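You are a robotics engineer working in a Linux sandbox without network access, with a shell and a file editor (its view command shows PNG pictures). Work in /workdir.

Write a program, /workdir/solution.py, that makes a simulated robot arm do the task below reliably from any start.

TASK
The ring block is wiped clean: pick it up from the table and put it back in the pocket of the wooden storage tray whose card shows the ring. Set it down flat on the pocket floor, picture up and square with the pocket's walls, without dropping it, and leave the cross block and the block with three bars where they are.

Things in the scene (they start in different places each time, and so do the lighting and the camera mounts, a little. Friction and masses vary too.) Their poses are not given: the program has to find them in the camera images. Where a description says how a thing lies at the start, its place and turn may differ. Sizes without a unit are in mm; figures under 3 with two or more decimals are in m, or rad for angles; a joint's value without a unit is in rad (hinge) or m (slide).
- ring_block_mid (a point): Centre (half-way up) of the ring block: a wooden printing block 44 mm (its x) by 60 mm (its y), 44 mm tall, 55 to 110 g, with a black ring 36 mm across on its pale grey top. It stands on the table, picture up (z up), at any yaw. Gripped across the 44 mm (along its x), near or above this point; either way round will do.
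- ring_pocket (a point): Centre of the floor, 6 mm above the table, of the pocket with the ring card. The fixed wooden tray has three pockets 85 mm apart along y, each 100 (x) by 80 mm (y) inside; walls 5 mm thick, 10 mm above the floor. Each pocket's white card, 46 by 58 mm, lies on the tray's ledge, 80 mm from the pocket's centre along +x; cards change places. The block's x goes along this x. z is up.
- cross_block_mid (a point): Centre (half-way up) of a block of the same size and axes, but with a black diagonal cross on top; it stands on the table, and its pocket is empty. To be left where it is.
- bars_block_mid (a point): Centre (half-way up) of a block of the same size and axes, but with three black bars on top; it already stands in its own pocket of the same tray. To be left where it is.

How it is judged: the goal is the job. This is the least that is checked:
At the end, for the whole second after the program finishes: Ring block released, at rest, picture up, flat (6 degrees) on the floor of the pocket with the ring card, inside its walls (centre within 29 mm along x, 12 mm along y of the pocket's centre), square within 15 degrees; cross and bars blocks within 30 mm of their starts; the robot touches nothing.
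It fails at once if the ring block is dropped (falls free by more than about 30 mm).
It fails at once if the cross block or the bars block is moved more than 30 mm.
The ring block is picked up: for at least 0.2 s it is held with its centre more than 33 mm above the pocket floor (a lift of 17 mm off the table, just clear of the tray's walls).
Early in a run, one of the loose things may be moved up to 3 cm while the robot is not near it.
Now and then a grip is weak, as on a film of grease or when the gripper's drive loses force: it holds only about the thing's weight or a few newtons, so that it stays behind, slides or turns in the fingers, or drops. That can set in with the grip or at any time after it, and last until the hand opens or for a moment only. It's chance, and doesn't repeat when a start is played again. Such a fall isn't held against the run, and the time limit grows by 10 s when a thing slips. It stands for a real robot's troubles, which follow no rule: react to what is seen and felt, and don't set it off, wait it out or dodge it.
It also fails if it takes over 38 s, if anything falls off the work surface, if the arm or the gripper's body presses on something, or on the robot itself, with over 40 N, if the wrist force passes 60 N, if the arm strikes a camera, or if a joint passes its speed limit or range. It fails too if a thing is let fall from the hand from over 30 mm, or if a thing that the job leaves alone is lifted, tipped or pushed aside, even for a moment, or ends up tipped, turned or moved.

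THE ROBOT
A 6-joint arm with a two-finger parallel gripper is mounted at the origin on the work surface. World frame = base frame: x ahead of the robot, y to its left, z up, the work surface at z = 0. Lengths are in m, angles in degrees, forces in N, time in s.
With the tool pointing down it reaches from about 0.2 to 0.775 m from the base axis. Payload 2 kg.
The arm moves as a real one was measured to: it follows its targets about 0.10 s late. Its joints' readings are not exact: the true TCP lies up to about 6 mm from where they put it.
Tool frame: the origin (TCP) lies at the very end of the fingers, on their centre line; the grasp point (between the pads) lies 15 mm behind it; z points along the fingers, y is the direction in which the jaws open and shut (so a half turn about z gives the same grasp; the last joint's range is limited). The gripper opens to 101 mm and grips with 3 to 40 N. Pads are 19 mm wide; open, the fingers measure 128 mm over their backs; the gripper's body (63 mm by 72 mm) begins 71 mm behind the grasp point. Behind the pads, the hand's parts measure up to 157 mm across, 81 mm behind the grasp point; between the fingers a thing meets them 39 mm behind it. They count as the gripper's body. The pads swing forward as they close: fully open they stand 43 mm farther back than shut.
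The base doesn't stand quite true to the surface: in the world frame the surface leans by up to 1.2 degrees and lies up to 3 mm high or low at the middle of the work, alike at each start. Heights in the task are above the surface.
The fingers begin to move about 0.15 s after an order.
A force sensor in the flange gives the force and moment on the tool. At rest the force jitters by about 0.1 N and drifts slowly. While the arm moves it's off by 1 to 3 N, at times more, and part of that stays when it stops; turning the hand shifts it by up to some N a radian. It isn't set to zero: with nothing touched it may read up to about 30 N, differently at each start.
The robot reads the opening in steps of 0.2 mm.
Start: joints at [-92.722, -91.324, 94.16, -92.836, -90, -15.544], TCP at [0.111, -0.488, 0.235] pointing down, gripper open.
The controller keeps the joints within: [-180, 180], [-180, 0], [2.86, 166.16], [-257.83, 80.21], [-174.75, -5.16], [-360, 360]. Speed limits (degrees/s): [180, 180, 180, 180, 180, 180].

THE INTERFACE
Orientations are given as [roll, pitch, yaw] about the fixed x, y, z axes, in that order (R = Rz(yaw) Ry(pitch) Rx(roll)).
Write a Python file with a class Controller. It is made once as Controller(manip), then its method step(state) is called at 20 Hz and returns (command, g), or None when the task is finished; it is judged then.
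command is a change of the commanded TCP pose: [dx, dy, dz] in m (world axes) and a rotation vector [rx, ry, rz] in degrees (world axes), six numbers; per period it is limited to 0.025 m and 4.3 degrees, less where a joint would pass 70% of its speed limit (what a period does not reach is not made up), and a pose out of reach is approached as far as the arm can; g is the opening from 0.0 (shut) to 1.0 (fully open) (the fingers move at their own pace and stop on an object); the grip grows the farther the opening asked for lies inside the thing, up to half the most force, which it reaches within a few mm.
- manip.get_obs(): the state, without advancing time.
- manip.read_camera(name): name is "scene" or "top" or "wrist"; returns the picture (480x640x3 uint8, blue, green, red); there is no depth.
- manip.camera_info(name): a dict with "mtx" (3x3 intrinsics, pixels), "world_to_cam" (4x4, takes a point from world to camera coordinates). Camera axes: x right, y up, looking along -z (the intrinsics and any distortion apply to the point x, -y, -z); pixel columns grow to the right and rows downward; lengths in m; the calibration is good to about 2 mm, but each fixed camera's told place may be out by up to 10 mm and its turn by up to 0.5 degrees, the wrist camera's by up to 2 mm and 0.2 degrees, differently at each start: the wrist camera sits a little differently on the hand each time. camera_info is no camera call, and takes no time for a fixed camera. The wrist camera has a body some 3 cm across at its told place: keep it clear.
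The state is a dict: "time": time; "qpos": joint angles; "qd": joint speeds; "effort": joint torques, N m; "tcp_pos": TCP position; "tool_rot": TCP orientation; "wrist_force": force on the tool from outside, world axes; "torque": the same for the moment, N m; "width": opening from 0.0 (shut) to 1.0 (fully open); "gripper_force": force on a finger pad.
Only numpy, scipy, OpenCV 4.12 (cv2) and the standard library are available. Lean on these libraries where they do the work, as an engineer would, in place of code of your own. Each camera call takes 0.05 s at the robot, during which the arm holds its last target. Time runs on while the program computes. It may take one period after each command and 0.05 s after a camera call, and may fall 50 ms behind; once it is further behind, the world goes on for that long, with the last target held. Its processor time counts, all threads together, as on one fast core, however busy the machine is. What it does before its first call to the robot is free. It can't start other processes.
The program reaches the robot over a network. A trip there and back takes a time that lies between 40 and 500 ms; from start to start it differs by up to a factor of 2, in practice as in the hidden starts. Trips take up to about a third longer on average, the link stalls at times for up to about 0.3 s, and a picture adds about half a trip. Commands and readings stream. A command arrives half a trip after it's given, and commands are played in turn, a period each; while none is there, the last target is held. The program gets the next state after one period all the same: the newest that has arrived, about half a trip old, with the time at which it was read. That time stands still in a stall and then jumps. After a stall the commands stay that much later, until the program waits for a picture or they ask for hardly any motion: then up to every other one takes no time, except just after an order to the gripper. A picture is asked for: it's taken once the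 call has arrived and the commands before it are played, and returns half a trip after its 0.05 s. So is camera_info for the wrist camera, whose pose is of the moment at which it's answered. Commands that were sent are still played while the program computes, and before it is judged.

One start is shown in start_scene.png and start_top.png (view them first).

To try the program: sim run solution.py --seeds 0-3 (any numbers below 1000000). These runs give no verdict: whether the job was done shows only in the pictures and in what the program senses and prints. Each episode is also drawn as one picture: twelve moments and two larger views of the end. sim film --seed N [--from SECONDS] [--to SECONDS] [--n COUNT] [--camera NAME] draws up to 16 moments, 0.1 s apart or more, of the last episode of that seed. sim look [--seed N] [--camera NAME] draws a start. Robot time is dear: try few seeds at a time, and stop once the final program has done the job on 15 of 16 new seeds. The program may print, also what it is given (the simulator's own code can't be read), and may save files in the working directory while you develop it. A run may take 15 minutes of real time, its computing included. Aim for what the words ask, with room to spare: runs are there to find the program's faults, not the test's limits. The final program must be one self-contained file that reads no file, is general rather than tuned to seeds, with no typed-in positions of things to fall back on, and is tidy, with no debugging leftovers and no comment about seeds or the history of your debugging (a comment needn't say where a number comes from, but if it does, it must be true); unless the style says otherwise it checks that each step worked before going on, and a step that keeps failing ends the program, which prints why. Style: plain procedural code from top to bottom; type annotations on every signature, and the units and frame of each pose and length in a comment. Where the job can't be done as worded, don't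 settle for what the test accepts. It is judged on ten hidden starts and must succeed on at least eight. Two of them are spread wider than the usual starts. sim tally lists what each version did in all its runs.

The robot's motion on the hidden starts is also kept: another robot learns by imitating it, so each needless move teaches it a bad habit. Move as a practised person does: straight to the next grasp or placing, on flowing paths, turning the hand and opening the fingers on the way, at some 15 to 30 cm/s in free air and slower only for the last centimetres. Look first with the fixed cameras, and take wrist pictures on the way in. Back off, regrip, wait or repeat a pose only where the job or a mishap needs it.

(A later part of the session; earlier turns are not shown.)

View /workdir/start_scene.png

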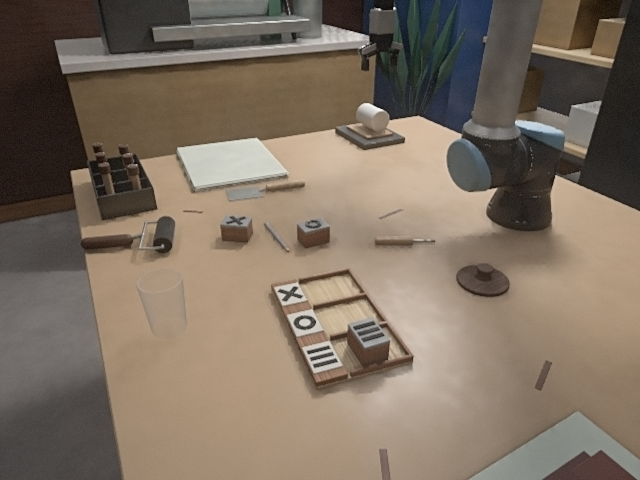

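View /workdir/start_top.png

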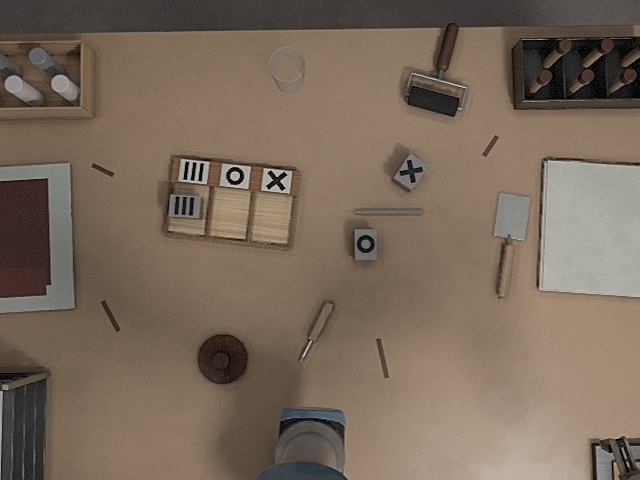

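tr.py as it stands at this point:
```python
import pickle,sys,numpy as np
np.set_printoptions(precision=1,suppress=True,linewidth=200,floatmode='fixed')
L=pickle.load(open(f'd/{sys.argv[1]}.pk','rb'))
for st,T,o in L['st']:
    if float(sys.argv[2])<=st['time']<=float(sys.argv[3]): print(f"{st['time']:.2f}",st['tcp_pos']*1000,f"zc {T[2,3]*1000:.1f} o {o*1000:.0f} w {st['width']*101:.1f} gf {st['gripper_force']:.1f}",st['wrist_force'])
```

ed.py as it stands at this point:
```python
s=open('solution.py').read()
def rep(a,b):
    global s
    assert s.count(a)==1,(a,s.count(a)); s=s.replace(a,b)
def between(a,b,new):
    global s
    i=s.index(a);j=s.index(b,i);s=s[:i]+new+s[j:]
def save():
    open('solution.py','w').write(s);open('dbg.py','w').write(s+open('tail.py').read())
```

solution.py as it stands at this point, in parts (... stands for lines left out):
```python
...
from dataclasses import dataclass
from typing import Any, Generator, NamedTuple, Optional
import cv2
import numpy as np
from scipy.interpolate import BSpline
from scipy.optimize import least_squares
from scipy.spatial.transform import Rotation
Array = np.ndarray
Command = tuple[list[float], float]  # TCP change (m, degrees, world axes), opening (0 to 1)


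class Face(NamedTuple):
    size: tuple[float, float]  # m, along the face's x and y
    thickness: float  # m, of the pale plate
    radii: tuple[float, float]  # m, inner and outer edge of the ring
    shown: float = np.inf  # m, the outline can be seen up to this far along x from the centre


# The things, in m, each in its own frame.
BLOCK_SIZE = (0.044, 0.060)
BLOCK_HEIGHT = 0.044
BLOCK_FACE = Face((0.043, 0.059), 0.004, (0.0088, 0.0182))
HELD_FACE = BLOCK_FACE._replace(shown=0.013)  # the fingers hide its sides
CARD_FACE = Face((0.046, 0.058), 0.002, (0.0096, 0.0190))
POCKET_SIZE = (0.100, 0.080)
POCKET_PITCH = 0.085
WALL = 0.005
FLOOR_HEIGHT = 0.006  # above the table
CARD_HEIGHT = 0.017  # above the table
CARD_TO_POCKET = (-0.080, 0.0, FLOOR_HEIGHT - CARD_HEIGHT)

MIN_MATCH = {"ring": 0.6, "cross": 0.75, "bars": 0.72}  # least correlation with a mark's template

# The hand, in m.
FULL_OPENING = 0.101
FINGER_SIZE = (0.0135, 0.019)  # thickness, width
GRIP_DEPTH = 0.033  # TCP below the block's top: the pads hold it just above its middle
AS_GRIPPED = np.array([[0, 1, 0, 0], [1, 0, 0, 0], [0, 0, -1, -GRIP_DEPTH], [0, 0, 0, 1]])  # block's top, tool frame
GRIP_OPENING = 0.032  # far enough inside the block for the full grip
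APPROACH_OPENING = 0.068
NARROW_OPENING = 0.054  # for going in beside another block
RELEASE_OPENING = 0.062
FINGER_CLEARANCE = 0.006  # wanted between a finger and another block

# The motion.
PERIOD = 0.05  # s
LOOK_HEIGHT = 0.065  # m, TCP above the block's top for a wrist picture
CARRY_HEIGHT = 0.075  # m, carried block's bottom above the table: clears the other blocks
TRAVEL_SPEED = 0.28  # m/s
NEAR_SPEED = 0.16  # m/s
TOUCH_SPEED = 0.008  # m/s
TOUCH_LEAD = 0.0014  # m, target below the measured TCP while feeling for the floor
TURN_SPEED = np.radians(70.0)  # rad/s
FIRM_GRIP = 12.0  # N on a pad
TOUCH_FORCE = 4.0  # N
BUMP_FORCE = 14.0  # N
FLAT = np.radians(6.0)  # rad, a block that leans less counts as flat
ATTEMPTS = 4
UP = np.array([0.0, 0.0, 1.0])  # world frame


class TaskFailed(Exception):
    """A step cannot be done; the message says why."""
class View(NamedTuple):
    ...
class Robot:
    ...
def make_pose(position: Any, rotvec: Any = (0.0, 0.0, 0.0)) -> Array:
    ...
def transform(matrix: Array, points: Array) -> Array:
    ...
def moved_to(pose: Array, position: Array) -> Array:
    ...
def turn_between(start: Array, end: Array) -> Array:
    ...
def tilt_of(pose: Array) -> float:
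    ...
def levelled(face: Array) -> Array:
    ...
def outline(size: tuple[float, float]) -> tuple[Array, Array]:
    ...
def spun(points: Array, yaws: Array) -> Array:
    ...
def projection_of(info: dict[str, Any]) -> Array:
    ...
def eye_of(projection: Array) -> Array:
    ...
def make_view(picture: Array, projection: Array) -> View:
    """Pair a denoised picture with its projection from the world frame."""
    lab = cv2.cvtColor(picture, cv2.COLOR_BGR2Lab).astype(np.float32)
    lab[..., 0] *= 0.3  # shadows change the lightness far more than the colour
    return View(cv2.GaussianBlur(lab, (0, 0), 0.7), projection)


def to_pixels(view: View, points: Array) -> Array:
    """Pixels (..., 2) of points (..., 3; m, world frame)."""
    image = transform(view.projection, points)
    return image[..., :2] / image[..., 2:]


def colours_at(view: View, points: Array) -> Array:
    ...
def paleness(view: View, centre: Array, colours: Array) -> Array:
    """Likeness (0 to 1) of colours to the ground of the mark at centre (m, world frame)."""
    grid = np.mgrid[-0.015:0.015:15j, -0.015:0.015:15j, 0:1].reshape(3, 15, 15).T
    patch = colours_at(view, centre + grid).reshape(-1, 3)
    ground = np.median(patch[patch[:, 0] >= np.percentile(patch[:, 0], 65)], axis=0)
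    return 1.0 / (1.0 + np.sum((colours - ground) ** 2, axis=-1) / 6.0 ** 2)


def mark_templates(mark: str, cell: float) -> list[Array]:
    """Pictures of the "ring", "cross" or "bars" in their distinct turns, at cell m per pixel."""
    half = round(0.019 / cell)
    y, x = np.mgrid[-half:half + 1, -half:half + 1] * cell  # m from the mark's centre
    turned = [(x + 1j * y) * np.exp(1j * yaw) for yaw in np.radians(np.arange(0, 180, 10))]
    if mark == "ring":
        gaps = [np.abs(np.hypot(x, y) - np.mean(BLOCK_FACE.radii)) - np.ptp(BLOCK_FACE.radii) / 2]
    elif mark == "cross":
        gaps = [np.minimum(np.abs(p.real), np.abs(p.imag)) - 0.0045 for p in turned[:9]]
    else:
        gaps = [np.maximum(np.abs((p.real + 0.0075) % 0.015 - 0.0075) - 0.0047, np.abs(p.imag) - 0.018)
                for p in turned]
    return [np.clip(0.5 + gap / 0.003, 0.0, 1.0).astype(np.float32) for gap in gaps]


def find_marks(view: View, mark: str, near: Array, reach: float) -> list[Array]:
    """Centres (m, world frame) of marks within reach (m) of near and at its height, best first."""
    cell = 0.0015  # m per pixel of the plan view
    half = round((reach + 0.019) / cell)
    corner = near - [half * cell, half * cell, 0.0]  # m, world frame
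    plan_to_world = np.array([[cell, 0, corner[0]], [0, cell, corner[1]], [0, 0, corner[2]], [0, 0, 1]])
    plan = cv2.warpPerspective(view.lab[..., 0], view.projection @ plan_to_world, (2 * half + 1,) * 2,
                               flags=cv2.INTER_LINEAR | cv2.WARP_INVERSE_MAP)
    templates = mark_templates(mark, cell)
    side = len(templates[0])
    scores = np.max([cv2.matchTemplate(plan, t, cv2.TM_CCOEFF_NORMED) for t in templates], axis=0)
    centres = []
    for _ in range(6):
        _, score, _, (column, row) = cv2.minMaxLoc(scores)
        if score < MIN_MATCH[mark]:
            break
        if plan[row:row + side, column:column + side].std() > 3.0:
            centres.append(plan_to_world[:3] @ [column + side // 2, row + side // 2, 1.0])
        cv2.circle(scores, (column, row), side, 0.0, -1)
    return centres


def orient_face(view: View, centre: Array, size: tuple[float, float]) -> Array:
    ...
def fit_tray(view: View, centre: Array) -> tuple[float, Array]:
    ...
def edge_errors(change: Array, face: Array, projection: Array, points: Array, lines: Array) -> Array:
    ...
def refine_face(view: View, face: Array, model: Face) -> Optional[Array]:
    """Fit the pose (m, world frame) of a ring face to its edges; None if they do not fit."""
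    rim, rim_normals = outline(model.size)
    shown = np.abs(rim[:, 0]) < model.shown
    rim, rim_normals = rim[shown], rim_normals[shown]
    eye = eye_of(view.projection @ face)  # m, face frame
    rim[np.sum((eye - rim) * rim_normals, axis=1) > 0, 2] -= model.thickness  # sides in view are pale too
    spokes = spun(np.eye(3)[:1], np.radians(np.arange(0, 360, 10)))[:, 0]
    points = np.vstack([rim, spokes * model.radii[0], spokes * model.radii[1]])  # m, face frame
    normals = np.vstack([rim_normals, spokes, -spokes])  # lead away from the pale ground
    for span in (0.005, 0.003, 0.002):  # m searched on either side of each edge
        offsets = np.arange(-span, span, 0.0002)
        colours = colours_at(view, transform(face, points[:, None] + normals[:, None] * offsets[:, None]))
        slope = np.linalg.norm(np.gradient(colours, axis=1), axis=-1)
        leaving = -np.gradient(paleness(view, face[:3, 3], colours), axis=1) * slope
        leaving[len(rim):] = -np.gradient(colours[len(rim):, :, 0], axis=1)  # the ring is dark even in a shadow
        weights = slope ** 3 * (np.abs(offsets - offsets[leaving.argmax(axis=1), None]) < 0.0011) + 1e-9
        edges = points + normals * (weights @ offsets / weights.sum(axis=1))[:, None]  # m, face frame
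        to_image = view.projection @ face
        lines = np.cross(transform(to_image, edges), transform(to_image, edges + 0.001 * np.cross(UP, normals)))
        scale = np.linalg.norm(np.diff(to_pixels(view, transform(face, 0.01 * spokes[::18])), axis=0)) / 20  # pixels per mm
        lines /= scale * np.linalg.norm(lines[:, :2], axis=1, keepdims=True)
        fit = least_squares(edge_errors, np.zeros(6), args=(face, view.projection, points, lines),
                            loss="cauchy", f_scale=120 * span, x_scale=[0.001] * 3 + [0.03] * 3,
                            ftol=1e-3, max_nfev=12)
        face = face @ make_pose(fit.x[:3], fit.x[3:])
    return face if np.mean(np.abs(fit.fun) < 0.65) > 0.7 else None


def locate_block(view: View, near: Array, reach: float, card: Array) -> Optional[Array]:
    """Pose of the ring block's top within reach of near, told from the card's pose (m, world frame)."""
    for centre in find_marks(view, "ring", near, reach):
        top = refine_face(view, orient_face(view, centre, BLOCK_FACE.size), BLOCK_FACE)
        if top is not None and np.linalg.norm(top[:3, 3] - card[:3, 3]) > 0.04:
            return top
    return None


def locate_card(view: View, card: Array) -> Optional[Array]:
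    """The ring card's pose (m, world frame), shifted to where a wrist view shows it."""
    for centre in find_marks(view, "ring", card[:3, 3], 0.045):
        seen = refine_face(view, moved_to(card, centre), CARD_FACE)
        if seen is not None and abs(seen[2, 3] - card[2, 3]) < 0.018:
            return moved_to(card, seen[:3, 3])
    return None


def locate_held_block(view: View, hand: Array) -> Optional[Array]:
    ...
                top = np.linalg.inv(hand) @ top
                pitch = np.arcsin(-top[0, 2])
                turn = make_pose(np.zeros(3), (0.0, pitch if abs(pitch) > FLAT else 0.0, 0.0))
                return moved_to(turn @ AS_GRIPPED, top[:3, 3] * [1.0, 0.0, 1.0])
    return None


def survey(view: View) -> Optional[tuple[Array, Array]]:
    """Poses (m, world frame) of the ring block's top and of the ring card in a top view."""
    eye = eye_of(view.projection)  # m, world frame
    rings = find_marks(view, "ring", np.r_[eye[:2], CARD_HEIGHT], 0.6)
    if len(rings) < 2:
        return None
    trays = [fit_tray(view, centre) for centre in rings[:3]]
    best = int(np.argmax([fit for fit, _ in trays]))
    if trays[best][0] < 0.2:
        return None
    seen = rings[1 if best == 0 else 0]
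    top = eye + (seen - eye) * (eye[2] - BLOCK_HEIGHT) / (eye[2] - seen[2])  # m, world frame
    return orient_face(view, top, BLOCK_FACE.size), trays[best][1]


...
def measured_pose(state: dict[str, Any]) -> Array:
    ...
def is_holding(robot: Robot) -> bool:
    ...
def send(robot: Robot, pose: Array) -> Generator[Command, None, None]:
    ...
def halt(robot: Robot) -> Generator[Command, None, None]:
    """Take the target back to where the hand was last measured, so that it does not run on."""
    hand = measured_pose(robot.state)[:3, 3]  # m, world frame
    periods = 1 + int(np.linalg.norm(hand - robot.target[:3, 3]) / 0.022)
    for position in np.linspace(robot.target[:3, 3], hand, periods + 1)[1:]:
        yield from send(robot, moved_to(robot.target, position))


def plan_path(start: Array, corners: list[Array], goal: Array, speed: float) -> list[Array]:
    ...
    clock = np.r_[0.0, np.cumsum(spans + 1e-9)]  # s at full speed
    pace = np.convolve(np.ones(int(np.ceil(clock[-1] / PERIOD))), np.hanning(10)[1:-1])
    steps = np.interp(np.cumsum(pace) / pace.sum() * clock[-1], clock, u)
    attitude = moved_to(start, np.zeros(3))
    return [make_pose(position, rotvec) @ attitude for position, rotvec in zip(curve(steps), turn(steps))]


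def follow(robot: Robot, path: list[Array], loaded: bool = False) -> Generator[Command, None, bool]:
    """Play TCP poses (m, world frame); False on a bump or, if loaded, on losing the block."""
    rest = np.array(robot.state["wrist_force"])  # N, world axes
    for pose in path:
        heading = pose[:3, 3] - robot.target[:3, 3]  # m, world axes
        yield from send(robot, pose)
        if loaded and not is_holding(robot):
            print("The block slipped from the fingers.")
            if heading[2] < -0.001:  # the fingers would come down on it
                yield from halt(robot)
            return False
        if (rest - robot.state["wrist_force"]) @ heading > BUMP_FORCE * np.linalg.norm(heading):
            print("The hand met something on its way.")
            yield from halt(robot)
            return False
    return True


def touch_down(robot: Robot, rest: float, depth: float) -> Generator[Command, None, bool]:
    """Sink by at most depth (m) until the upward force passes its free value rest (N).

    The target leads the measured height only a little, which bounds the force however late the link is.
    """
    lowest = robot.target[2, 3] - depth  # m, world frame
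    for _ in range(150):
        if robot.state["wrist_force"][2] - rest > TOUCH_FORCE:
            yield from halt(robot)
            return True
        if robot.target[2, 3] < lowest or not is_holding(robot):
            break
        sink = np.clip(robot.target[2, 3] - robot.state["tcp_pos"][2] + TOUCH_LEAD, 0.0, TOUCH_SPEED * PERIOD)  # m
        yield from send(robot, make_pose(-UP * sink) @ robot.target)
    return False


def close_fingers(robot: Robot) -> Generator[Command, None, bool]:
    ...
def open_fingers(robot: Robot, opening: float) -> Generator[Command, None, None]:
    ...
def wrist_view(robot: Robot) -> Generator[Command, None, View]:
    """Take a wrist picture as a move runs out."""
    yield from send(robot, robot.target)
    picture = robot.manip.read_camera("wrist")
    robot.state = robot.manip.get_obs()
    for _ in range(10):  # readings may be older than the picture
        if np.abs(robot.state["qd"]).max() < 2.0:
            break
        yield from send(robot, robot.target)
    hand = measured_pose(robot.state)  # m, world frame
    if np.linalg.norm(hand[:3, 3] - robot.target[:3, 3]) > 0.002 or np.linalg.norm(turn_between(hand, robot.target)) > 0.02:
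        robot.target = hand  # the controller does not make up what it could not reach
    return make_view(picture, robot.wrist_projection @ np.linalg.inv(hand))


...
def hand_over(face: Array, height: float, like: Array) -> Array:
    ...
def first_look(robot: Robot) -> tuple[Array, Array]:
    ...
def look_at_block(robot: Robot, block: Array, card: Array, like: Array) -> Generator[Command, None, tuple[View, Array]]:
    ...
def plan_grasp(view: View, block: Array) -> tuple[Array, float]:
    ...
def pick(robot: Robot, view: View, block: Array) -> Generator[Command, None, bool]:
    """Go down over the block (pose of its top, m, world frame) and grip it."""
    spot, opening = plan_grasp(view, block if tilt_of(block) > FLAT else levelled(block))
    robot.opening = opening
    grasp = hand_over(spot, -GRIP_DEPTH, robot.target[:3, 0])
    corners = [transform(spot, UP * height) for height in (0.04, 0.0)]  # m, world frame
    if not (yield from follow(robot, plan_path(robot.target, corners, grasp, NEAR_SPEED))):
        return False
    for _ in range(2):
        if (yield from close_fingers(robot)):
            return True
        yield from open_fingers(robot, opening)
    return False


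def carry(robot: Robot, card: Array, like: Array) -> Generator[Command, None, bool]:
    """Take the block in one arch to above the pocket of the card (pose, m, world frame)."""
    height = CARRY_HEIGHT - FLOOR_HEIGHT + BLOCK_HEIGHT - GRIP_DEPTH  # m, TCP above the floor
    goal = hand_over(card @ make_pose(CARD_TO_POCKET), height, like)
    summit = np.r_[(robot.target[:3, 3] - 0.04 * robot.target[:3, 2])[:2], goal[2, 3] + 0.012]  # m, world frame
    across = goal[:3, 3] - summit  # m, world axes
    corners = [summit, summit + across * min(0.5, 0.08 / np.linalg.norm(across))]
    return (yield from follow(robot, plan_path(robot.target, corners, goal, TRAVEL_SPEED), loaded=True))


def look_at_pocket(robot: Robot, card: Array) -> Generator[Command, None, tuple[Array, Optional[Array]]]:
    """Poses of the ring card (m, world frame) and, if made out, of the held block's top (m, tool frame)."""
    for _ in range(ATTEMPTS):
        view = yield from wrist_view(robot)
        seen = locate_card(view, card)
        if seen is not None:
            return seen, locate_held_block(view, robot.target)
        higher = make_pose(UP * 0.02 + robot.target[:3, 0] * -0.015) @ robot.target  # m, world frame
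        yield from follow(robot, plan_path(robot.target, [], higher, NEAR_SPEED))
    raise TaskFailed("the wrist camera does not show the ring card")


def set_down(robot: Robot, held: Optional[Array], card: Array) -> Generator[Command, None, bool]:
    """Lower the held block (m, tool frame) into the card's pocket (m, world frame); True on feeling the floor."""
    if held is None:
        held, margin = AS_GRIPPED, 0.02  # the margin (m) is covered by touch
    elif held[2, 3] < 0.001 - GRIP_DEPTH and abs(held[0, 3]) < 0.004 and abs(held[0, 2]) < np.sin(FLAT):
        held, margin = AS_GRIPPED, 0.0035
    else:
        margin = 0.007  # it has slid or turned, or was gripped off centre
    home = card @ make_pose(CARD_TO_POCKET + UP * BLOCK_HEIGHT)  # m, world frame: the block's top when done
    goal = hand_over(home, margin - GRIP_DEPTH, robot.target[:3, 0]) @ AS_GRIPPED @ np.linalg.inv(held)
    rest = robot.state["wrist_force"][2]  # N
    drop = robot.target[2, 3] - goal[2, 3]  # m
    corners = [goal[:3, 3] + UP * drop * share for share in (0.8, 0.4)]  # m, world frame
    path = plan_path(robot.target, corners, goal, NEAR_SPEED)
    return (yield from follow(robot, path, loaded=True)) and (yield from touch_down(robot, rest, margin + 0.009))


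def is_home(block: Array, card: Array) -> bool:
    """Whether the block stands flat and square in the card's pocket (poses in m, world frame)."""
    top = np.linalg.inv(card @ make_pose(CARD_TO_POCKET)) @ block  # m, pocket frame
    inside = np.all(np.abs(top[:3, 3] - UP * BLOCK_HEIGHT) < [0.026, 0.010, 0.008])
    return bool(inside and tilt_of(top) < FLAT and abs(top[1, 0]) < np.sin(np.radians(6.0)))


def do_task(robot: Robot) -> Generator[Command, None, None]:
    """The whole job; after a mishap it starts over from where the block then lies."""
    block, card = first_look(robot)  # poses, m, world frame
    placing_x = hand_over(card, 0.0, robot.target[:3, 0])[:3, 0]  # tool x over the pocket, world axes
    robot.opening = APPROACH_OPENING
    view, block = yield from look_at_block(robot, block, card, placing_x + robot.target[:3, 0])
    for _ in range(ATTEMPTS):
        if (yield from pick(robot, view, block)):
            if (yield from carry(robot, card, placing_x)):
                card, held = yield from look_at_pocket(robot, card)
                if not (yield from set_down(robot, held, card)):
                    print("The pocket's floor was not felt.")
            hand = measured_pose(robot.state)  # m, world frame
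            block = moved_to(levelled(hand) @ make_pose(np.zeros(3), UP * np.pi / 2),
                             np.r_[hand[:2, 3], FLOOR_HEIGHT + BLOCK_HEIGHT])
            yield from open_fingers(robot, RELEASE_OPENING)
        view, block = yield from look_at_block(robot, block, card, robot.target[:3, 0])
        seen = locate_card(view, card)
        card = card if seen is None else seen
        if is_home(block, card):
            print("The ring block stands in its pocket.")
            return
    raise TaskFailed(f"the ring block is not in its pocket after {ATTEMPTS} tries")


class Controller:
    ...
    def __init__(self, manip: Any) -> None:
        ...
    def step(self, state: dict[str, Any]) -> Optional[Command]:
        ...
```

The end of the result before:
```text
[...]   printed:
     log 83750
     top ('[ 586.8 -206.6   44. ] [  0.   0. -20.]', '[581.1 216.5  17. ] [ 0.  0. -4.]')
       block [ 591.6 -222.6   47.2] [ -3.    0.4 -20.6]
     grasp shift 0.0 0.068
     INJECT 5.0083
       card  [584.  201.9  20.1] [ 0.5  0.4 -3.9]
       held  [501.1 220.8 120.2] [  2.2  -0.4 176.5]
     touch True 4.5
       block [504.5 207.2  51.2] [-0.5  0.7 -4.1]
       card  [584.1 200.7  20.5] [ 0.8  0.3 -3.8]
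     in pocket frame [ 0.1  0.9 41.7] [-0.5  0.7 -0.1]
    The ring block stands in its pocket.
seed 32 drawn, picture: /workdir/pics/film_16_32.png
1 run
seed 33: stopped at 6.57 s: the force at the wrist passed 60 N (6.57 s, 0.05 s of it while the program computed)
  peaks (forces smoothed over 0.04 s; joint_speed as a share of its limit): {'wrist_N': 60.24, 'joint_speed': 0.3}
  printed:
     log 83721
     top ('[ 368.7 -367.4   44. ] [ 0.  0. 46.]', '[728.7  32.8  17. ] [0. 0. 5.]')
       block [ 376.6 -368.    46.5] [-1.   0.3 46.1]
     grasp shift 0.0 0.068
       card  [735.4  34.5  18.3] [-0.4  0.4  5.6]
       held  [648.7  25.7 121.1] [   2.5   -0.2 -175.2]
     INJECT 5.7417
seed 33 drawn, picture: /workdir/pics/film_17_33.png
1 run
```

```bash
cd /workdir; python3 tr.py 83750 5.0 6.0 | cut -c1-70 | awk 'NR%3==0'; python3 - <<'E'
from ed import *
between("def follow(","def touch_down",'''def follow(robot: Robot, path: list[Array], loaded: bool = False) -> Generator[Command, None, bool]:
    """Play TCP poses (m, world frame); False on a bump or, if loaded, when the block slips."""
    rest = np.array(robot.state["wrist_force"])  # N, world axes
    grip = robot.state["gripper_force"]  # N
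    for pose in path:
        heading = pose[:3, 3] - robot.target[:3, 3]  # m, world axes
        yield from send(robot, pose)
        sinking = heading[2] < -0.5 * np.linalg.norm(heading)
        slackened = robot.state["gripper_force"] < FIRM_GRIP < grip
        if loaded and (not is_holding(robot) or (sinking and slackened)):
            print("The block slips.")
            if sinking:  # the fingers would come down on it
                yield from halt(robot)
            return False
        if (rest - robot.state["wrist_force"]) @ heading > BUMP_FORCE * np.linalg.norm(heading):
            print("The hand met something on its way.")
            yield from halt(robot)
            return False
    return True


''')
between("def carry(","def is_home",'''def carry(robot: Robot, card: Array, like: Array) -> Generator[Command, None, bool]:
    """Take the block in one arch to above the card's pocket (pose, m, world frame); False if it is lost."""
    for extra in (0.0, 0.03):  # m higher after a bump
        height = CARRY_HEIGHT + extra - FLOOR_HEIGHT + BLOCK_HEIGHT - GRIP_DEPTH  # m, TCP above the floor
        goal = hand_over(card @ make_pose(CARD_TO_POCKET), height, like)
        summit = np.r_[transform(robot.target, -0.04 * UP)[:2], goal[2, 3] + 0.005]  # m, world frame
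        across = goal[:3, 3] - summit  # m, world axes
        corners = [summit, summit + across * min(0.5, 0.08 / np.linalg.norm(across))]
        if (yield from follow(robot, plan_path(robot.target, corners, goal, TRAVEL_SPEED), loaded=True)):
            return True
        if not is_holding(robot):
            return False
    raise TaskFailed("the way to the tray is not free")


def look_at_card(robot: Robot, card: Array) -> Generator[Command, None, tuple[View, Array]]:
    """Measure the ring card's pose (m, world frame) from above its pocket."""
    for _ in range(ATTEMPTS):
        view = yield from wrist_view(robot)
        seen = locate_card(view, card)
        if seen is not None:
            return view, seen
        freer = robot.target @ make_pose((-0.015, 0.0, -0.02))  # m, world frame: the fingers hide less
        yield from follow(robot, plan_path(robot.target, [], freer, NEAR_SPEED))
    raise TaskFailed("the wrist camera does not show the ring card")


def set_down(robot: Robot, view: View, card: Array) -> Generator[Command, None, None]:
    """Lower the block onto the floor of the card's pocket (pose, m, world frame), unless it is lost."""
    home = card @ make_pose(CARD_TO_POCKET + UP * BLOCK_HEIGHT)  # m, world frame: the block's top when done
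    rest = robot.state["wrist_force"][2]  # N
    for _ in range(ATTEMPTS):
        held = locate_held_block(view, measured_pose(robot.state))  # m, tool frame
        if held is None:
            held, margin = AS_GRIPPED, 0.027  # the margin (m) above the floor is covered by touch
        elif held[2, 3] < 0.001 - GRIP_DEPTH and abs(held[0, 3]) < 0.004 and abs(held[0, 2]) < np.sin(FLAT):
            held, margin = AS_GRIPPED, 0.0035
        else:
            margin = 0.007  # it has slid or turned, or was gripped off centre
        goal = hand_over(home, margin - GRIP_DEPTH, robot.target[:3, 0]) @ AS_GRIPPED @ np.linalg.inv(held)
        drop = max(robot.target[2, 3] - goal[2, 3], 0.0)  # m
        corners = [goal[:3, 3] + UP * drop * share for share in (0.8, 0.4)]  # m, world frame
        if (yield from follow(robot, plan_path(robot.target, corners, goal, LOWER_SPEED), loaded=True)):
            if not (yield from touch_down(robot, rest, margin + 0.009)):
                print("The floor gave no push: the block slides in the fingers.")
            return
        if is_holding(robot):
            view = yield from wrist_view(robot)
        if not is_holding(robot):
            return
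    raise TaskFailed("the block cannot be lowered into its pocket")


''')
between("                card, held = yield","            hand = measured",'''                view, card = yield from look_at_card(robot, card)
                yield from set_down(robot, view, card)
''')
between("            block = moved_to(levelled(hand)","            yield from open_f","""            block = moved_to(hand @ AS_GRIPPED, np.r_[hand[:2, 3], FLOOR_HEIGHT + BLOCK_HEIGHT])
""")
rep("TOUCH_SPEED =","LOWER_SPEED = 0.12  # m/s\nTOUCH_SPEED =")
rep("np.radians(6.0)  # rad, a block that leans less counts as flat","np.radians(6.0)  # rad, a block seen to lean less counts as flat")
between('    for centre in find_marks(view, "ring", near, reach):',"def locate_card",'''    for centre in find_marks(view, "ring", near, reach):
        top = refine_face(view, orient_face(view, centre, BLOCK_FACE.size), BLOCK_FACE)
        over_card = np.linalg.norm(along_sight(view, centre, card[2, 3]) - card[:3, 3]) < 0.04
        if top is not None and not (over_card and top[2, 3] < card[2, 3] + 0.028):
            return top
    return None


''')
rep("def to_pixels(",'''def along_sight(view: View, point: Array, height: float) -> Array:
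    """Where the line of sight through a point meets a height (m, world frame)."""
    eye = eye_of(view.projection)
    return eye + (point - eye) * (eye[2] - height) / (eye[2] - point[2])


def to_pixels(''')
between("    seen = rings[1 if","    return orient_face(view, top","    top = along_sight(view, rings[1 if best == 0 else 0], BLOCK_HEIGHT)  # m, world frame\n")
rep("    rim, rim_normals = rim[shown], rim_normals[shown]","    rim, rim_normals = rim[shown] - UP * model.relief, rim_normals[shown]")
rep("    radii: tuple","    relief: float  # m, of the mark above the plate\n    radii: tuple")
rep("0.004, (0.0088","0.004, 0.0, (0.0088");rep("0.002, (0.0096","0.002, 0.0, (0.0096")
save()
E
cat > t7.py <<'E'
import pickle,glob
from solution import *
np.set_printoptions(precision=2,suppress=True)
S=[]
for f in glob.glob('d/8*.pk'):
    L=pickle.load(open(f,'rb'))
    for j,P,g,a,r in L.get('faces',[]):
        if r is not None and a[1]==(.043,.059) and r[2,3]>.04: S.append((make_view(L['pics'][j][1],P),g,r,measured_pose(L['pics'][j][2])))
for th,rel in((.004,0),(.004,.0005),(.004,.001),(.003,0),(.003,.0005),(.003,.001),(.003,.0015)):
  for held in (0,1):
    E=[]
    for v,g,r,h in S:
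        if (r[2,3]>.09)!=held: continue
        q=refine_face(v,g,(HELD_FACE if held else BLOCK_FACE)._replace(thickness=th,relief=rel))
        if q is not None: t=np.linalg.inv(h)@q;E.append([*np.degrees(t[:2,2]),*(1000*(t-np.linalg.inv(h)@r)[[0,2],3])])
    print(th,rel,held,len(E),np.mean(E,0),np.std(E,0),np.abs(E).max(0))
E
python3 t7.py
```

```text
5.11 [ 575.0 -139.8   95.7] zc 94.3 o 32 w 43.7 gf 19.9 [ 1.0 -1.8  4.
5.26 [566.6 -98.8  94.6] zc 93.2 o 32 w 43.7 gf 19.9 [ 1.0 -2.0  3.2]
5.41 [558.3 -57.8  93.5] zc 92.1 o 32 w 44.1 gf 1.2 [ 2.3 -1.1  4.0]
5.56 [550.0 -16.8  92.4] zc 91.0 o 32 w 44.1 gf 1.1 [ 1.6 -0.9  2.3]
5.71 [541.7  24.2  91.3] zc 89.9 o 32 w 44.1 gf 1.1 [ 1.3 -2.5  3.1]
5.86 [533.3  65.2  90.2] zc 88.8 o 32 w 44.1 gf 1.1 [ 2.8 -1.8  3.5]
0.004 0 0 27 [-2.29  0.13 -0.01  0.02] [0.91 0.9  0.03 0.1 ] [4.56 3.08 0.12 0.38]
0.004 0 1 9 [-1.74  0.22  0.08 -0.15] [1.71 0.42 0.24 0.43] [3.59 1.25 0.76 1.36]
0.004 0.0005 0 27 [-1.6   0.16  0.01 -0.08] [0.91 0.82 0.16 0.43] [4.05 2.43 0.53 1.36]
0.004 0.0005 1 9 [-1.27  0.36  0.03 -0.06] [1.28 0.54 0.16 0.27] [2.77 1.4  0.26 0.63]
0.004 0.001 0 27 [-0.94  0.15  0.02 -0.18] [0.97 0.83 0.25 0.65] [3.55 2.02 0.75 1.83]
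0.004 0.001 1 9 [-0.99  0.37 -0.02 -0.01] [0.67 0.54 0.38 0.49] [1.77 1.19 0.74 1.06]
0.003 0 0 27 [-2.29  0.14  0.02 -0.04] [0.87 0.86 0.19 0.46] [4.48 2.77 0.35 0.94]
0.003 0 1 9 [-2.11  0.13  0.28 -0.43] [1.45 0.54 0.48 0.74] [3.71 1.05 1.15 1.86]
0.003 0.0005 0 27 [-1.64  0.12  0.06 -0.21] [0.88 0.84 0.1  0.29] [4.   2.37 0.24 0.68]
0.003 0.0005 1 9 [-1.23  0.35 -0.07  0.06] [1.12 0.35 0.42 0.65] [2.7  0.97 0.96 1.42]
0.003 0.001 0 27 [-1.    0.15  0.08 -0.32] [0.91 0.84 0.15 0.41] [3.51 2.08 0.44 1.14]
0.003 0.001 1 9 [-0.74  0.41 -0.16  0.17] [0.91 0.51 0.3  0.47] [1.86 1.27 0.74 1.14]
0.003 0.0015 0 27 [-0.35  0.2   0.07 -0.35] [0.97 0.93 0.22 0.6 ] [2.98 2.16 0.57 1.5 ]
0.003 0.0015 1 9 [ 0.02  0.34 -0.25  0.28] [0.81 0.55 0.41 0.58] [1.26 1.38 1.13 1.61]
```

```bash
cd /workdir; python3 - <<'E'
from ed import *
rep("0.004, 0.0, (0.0088","0.0035, 0.0013, (0.0088")
between("    for _ in range(10):  # readings","    return make_view(picture, robot.wrist",'''    for _ in range(15):  # the readings may be older than the picture
        hand = measured_pose(robot.state)  # m, world frame
        short = np.linalg.norm(hand[:3, 3] - robot.target[:3, 3])  # m
        if short < 0.002 and np.linalg.norm(turn_between(hand, robot.target)) < 0.015:
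            break
        yield from send(robot, robot.target)
    else:
        robot.target = hand  # the controller does not make up what it could not reach
''')
save()
E
(cat dbg.py hook.py; echo "_cond=lambda T,st:T[1,3]>-0.12 and T[2,3]>.08;_N=3;_G=0.4372")>f1.py
(cat dbg.py hook.py; echo "_cond=lambda T,st:len(_L['pics'])==3;_N=7;_G=0.44")>f2.py
sim run f1.py --seeds 32; sim run f2.py --seeds 33
```

```text
seed 32: ran (8.96 s, 0.06 s of it while the program computed)
  peaks (forces smoothed over 0.04 s; joint_speed as a share of its limit): {'wrist_N': 3.41, 'joint_speed': 0.28}
  printed:
     log 83750
     top ('[ 586.8 -206.6   44. ] [  0.   0. -20.]', '[581.1 216.5  17. ] [ 0.  0. -4.]')
       block [ 591.4 -222.9   48.5] [ -1.3   1.  -20.2]
     grasp shift 0.0 0.068
     INJECT 5.0583
    The block slips.
    Stopped: the ring block is not to be seen picture up.
seed 32 drawn, picture: /workdir/pics/film_18_32.png
1 run
seed 33: ran (10.5 s, 0.06 s of it while the program computed)
  peaks (forces smoothed over 0.04 s; joint_speed as a share of its limit): {'wrist_N': 5.07, 'joint_speed': 0.3}
  printed:
     log 83721
     top ('[ 368.7 -367.4   44. ] [ 0.  0. 46.]', '[728.7  32.8  17. ] [0. 0. 5.]')
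       block [ 376.6 -368.    46.9] [ 0.2  0.4 46. ]
     grasp shift 0.0 0.068
       card  [735.4  34.6  18.3] [-0.3  0.5  5.6]
       held  [648.7  25.7 120.8] [   0.1   -0.4 -176.4]
     INJECT 5.7583
    The block slips.
    The block slips.
       block [731.1  29.9  30.2] [-3.3 -5.2  4.9]
       block [730.5  28.4  38.7] [-7.1 -4.3  4.5]
    Stopped: the ring block is not to be seen picture up.
seed 33 drawn, picture: /workdir/pics/film_19_33.png
1 run
```

```bash
cd /workdir; python3 tr.py 83750 5.2 5.7;echo; python3 tr.py 83721 5.8 6.9; python3 -c "
import pickle,cv2,numpy as np
cv2.imwrite('m.png',np.vstack([np.hstack([p[1] for p in pickle.load(open(f'd/{i}.pk','rb'))['pics'][-3:]]) for i in (83750,83721)]))"; sim film --seed 32 --from 5.2 --to 6.3 --n 12;  sim film --seed 33 --from 5.8 --to 6.9 --n 12 --camera wrist
```

View /workdir/m.png

```text
5.21 [ 571.1 -121.6   89.8] zc 89.3 o 32 w 43.7 gf 19.9 [ 1.9 -2.0  3.4]
5.26 [ 568.3 -108.1   89.7] zc 89.1 o 32 w 43.7 gf 19.9 [ 1.0 -2.0  3.2]
5.31 [565.6 -94.6  89.5] zc 89.0 o 32 w 44.1 gf 0.0 [ 2.0 -2.0  4.9]
5.36 [562.9 -81.1  89.4] zc 88.8 o 32 w 44.1 gf 0.0 [ 0.9 -2.5  3.7]
5.41 [560.2 -67.6  89.3] zc 88.7 o 32 w 44.1 gf 0.0 [ 2.3 -1.1  4.8]
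5.45 [557.9 -56.4  89.2] zc 88.5 o 32 w 41.2 gf 0.0 [ 2.5 -1.5  3.3]
5.51 [554.7 -40.6  89.0] zc 88.5 o 62 w 33.9 gf 0.0 [ 1.0 -1.8  2.9]
5.56 [552.0 -27.1  88.8] zc 88.5 o 62 w 32.1 gf 0.0 [ 1.6 -0.9  3.1]
5.61 [549.3 -14.0  88.7] zc 88.5 o 62 w 31.9 gf 0.0 [1.8 0.2 4.6]
5.66 [547.5  -5.4  88.6] zc 88.5 o 62 w 31.9 gf 0.0 [ 2.0 -0.0  4.2]

5.97 [648.9  25.9  85.9] zc 85.2 o 32 w 43.7 gf 19.3 [0.4 0.3 5.2]
6.03 [648.9  25.9  85.9] zc 83.7 o 32 w 43.7 gf 19.3 [0.6 0.2 5.0]
6.08 [648.9  25.9  85.9] zc 81.0 o 32 w 43.7 gf 19.3 [0.1 0.2 5.1]
6.12 [649.0  25.9  85.7] zc 77.1 o 32 w 43.7 gf 19.3 [0.7 0.1 4.8]
6.17 [649.4  26.0  85.1] zc 85.1 o 32 w 44.4 gf 1.6 [ 0.3 -0.3  5.0]
6.22 [650.1  26.1  83.8] zc 85.1 o 32 w 44.4 gf 0.0 [0.1 0.0 6.2]
6.28 [651.3  26.4  81.6] zc 85.0 o 32 w 44.4 gf 0.0 [0.1 0.1 6.7]
6.48 [649.6  26.0  85.0] zc 84.5 o 32 w 44.4 gf 0.0 [ 0.5 -0.1  5.8]
6.53 [649.5  26.0  85.1] zc 83.1 o 32 w 44.4 gf 0.0 [0.5 0.0 5.8]
6.58 [649.5  26.0  85.1] zc 80.6 o 32 w 44.4 gf 0.0 [0.7 0.2 5.7]
6.63 [649.6  26.1  85.0] zc 76.8 o 32 w 44.4 gf 0.0 [0.7 0.3 5.5]
6.63 [649.6  26.1  85.0] zc 71.8 o 32 w 44.4 gf 0.0 [0.7 0.3 5.5]
6.63 [649.6  26.1  85.0] zc 66.0 o 32 w 44.4 gf 0.0 [0.7 0.3 5.5]
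6.78 [651.7  26.5  82.0] zc 82.0 o 32 w 32.3 gf 0.0 [ 1.0 -0.2  5.3]
6.83 [652.1  26.7  80.9] zc 82.0 o 62 w 31.9 gf 0.0 [0.7 0.3 5.8]
6.88 [652.7  26.8  80.2] zc 82.0 o 62 w 31.9 gf 0.0 [-0.4  0.5  6.7]
picture: /workdir/pics/part_0_32.png
picture: /workdir/pics/part_1_33.png
```

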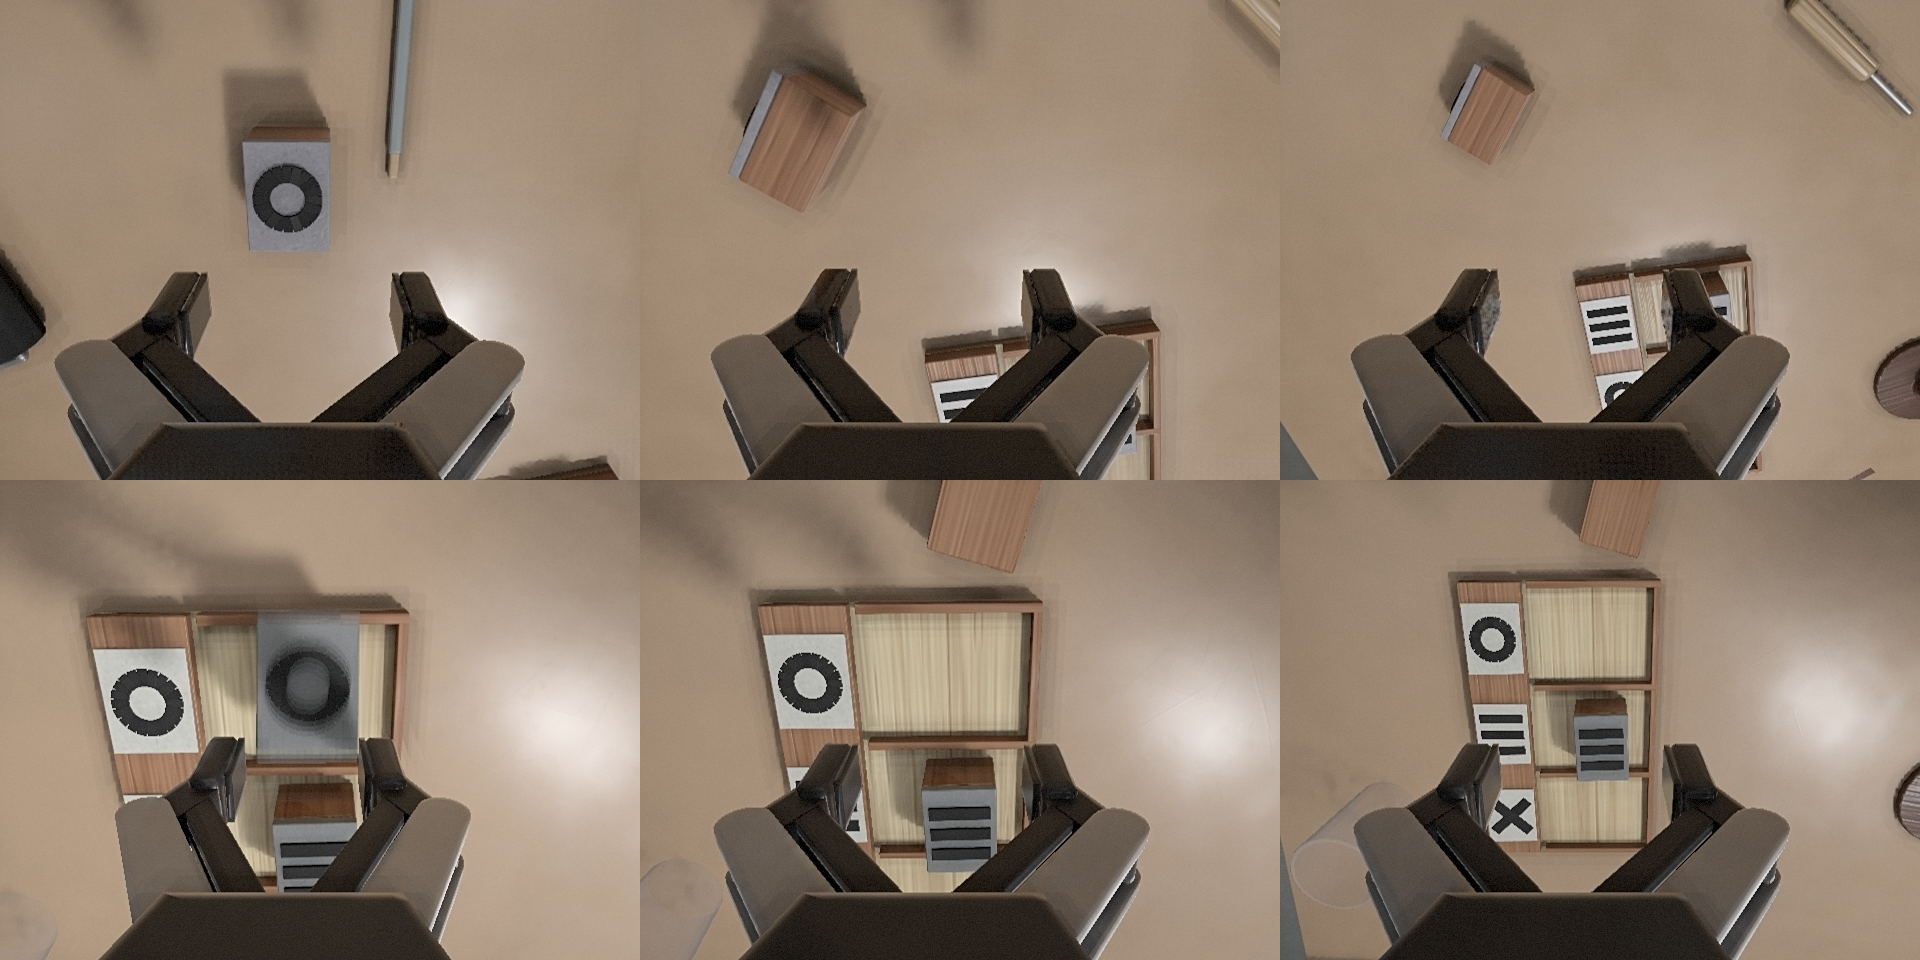

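```bash
cd /workdir; python3 - <<'E'
from ed import *
between("def find_marks","    templates = mark_templates",'''def plan_view(view: View, near: Array, reach: float) -> tuple[Array, Array]:
    """The level plane within reach (m) of near (m, world frame), and its map from pixels to the world."""
    half = round(reach / CELL)
    x, y, z = near - [half * CELL, half * CELL, 0.0]  # m, world frame
    to_world = np.array([[CELL, 0, x], [0, CELL, y], [0, 0, z], [0, 0, 1]])
    plan = cv2.warpPerspective(view.lab, view.projection @ to_world, (2 * half + 1,) * 2,
                               flags=cv2.INTER_LINEAR | cv2.WARP_INVERSE_MAP, borderValue=cv2.mean(view.lab))
    return plan, to_world[:3]


def find_marks(view: View, mark: str, near: Array, reach: float) -> list[Array]:
    """Centres (m, world frame) of marks within reach (m) of near and at its height, best first."""
    plan, to_world = plan_view(view, near, reach + 0.019)
    plan = plan[..., 0].copy()
''')
rep("plan_to_world[:3] @","to_world @")
rep("mark_templates(mark, cell)","mark_templates(mark)");rep("mark: str, cell: float","mark: str");rep(", at cell m per pixel",", as in a plan view")
rep("0.019 / cell","0.019 / CELL");rep("half + 1] * cell","half + 1] * CELL")
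rep("MIN_MATCH = {","""PLATE = 0.005  # the pale plate and the mark on the block's wood
# A fallen block on its side, on its end and upside down: its size across the jaws, along the
# way it has to be rolled, and upward (m), and whether the plate shows at the end that must come up.
FALLEN = (((0.060, 0.044, 0.044), True), ((0.044, 0.044, 0.060), True), ((0.044, 0.060, 0.044), False))

# The pictures.
CELL = 0.0015  # m per pixel of a plan view
MIN_MATCH = {""")
rep("CARD_HEIGHT)\n\nPLATE","CARD_HEIGHT)\nPLATE")
rep("def survey(",'''def other_blocks(view: View, near: Array, reach: float, card: Array) -> list[Array]:
    """Poses of the cross and bars blocks' tops within reach of near, without their cards (m, world frame)."""
    tops = []
    for centre in find_marks(view, "cross", near, reach) + find_marks(view, "bars", near, reach):
        if np.linalg.norm(centre - near) > BLOCK_SIZE[0] and not is_on_ledge(view, centre, card):
            tops.append(orient_face(view, centre, BLOCK_FACE.size))
    return tops


def is_on_ledge(view: View, point: Array, card: Array) -> bool:
    """Whether a point is seen against the row of cards through the ring card (m, world frame)."""
    x, y, _ = transform(np.linalg.inv(card), along_sight(view, point, card[2, 3]))  # m, card frame
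    return bool(abs(x) < 0.03 and abs(y) < 2.5 * POCKET_PITCH)


def materials(view: View, plan: Array) -> Array:
    """How much (0 to 1) each pixel of a plan view is redder (wood) and greyer (plate) than the table."""
    a, b = np.median(view.lab[:260:4, ::4, 1:], axis=(0, 1)) - 128  # the rows above the fingers
    tint = (plan[..., 1] - 128 + 1j * (plan[..., 2] - 128)) / (a + 1j * b)
    grey = np.clip((0.5 - tint.real) / 0.3, 0.0, 1.0)
    wood = np.clip((-np.angle(tint, deg=True) - 4.0) / 7.0, 0.0, 1.0) * (1.0 - grey)
    return np.dstack([wood, grey]).astype(np.float32)


def find_wood(view: View, near: Array, reach: float) -> Optional[Array]:
    """Centre of a patch of wood as large as a block within reach of near (m, world frame)."""
    plan, to_world = plan_view(view, near, reach)
    radius = np.hypot(*np.mgrid[-36:37, -36:37]) * CELL  # m
    core, surround = radius < 0.02, np.abs(radius - 0.048) < 0.006
    scores = cv2.filter2D(materials(view, plan)[..., 0], -1, core / core.sum() - 1.3 * surround / surround.sum())
    _, score, _, pixel = cv2.minMaxLoc(scores)
    return to_world @ [*pixel, 1.0] if score > 0.45 else None


def locate_fallen_block(view: View, near: Array, table: float) -> Optional[tuple[Array, Array]]:
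    """Pose (m, world frame) and size (m) of a fallen block on a table at this height (m, world frame).

    The pose lies at the block's centre, z up, y toward the side that has to come up.
    """
    y, x = np.mgrid[-30:31, -30:31] * CELL  # m from the centre
    best, found = 0.55, None
    for size, plate_shows in FALLEN:
        plan, to_world = plan_view(view, along_sight(view, near, table + size[2]), 0.075)
        seen = materials(view, plan)
        for yaw in np.radians(np.arange(0, 360 if plate_shows else 180, 5)):
            p = (x + 1j * y) * np.exp(-1j * yaw)  # m, the pose's x and y
            outside = np.maximum(np.abs(p.real) - size[0] / 2, np.abs(p.imag) - size[1] / 2)  # m
            plate = (outside < 0) & (p.imag > size[1] / 2 - PLATE) & plate_shows
            template = np.dstack([(outside < 0) & ~plate, plate]).astype(np.float32)
            _, score, _, (column, row) = cv2.minMaxLoc(cv2.matchTemplate(seen, template, cv2.TM_CCOEFF_NORMED))
            if score > best:
                centre = to_world @ [column + 30, row + 30, 1.0] - UP * size[2] / 2  # m, world frame
                best, found = score, (make_pose(centre, UP * yaw), np.array(size))
    return found


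def survey(''')
save()
E
cat > t8.py <<'E'
import pickle,time,sys
from dbg import *
from dbg import _fmt
cv2.setNumThreads(1)
O=[]
for i,k in eval(sys.argv[1]):
    L=pickle.load(open(f'd/{i}.pk','rb'));n,im,st=L['pics'][k];h=measured_pose(st);v=make_view(im,L['wp']@np.linalg.inv(h))
    near=np.r_[h[:2,3],.046];c=find_wood(v,near,.25);m=materials(v,v.lab);im=im.copy()
    if c is not None:
        t=time.time();r=locate_fallen_block(v,c,.002);print(i,k,c,r and (_fmt(r[0]),r[1]),time.time()-t)
        if r:
            for p in to_pixels(v,transform(r[0],np.vstack([outline(r[1][:2])[0],np.outer(np.linspace(0,.05,10),[0,1,0])])+UP*r[1][2]/2)): cv2.circle(im,tuple(np.round(p).astype(int).tolist()),1,(0,255,0),1)
    O.append(np.hstack([im,(np.dstack([m[...,1],m[...,0]*0,m[...,0]])*255).astype(np.uint8)]))
cv2.imwrite('m.png',cv2.resize(np.vstack([np.hstack(O[i:i+2]) for i in range(0,len(O),2)]),None,fx=.75,fy=.75,interpolation=cv2.INTER_AREA))
E
for i in 83499 83750 83721; do cp d/$i.pk d/1$i.pk; done; python3 t8.py "[(i,k) for i in (183499,183750,183721) for k in (-2,-1)]"
```

View /workdir/m.png

```text
183499 -2 [ 0.4595 -0.1054  0.046 ] ('[ 453.5 -106.9   24. ] [ 0.  0. 20.]', array([0.044, 0.06 , 0.044])) 0.34500789642333984
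183499 -1 [ 0.4582 -0.104   0.046 ] ('[ 452.2 -107.    24. ] [ 0.  0. 20.]', array([0.044, 0.06 , 0.044])) 0.36804795265197754
183750 -2 [ 0.6177 -0.0975  0.046 ] ('[622.2 -97.5  24. ] [   0.    0. -135.]', array([0.06 , 0.044, 0.044])) 0.33655309677124023
183750 -1 [ 0.6178 -0.0977  0.046 ] ('[620.8 -97.7  24. ] [   0.    0. -135.]', array([0.06 , 0.044, 0.044])) 0.34087634086608887
183721 -2 [ 0.6417 -0.0618  0.046 ] ('[641.7 -73.8  24. ] [  0.   0. 170.]', array([0.044, 0.06 , 0.044])) 0.3494229316711426
183721 -1 [ 0.6417 -0.0633  0.046 ] ('[641.7 -73.8  24. ] [  0.   0. 170.]', array([0.044, 0.06 , 0.044])) 0.3559577465057373
```

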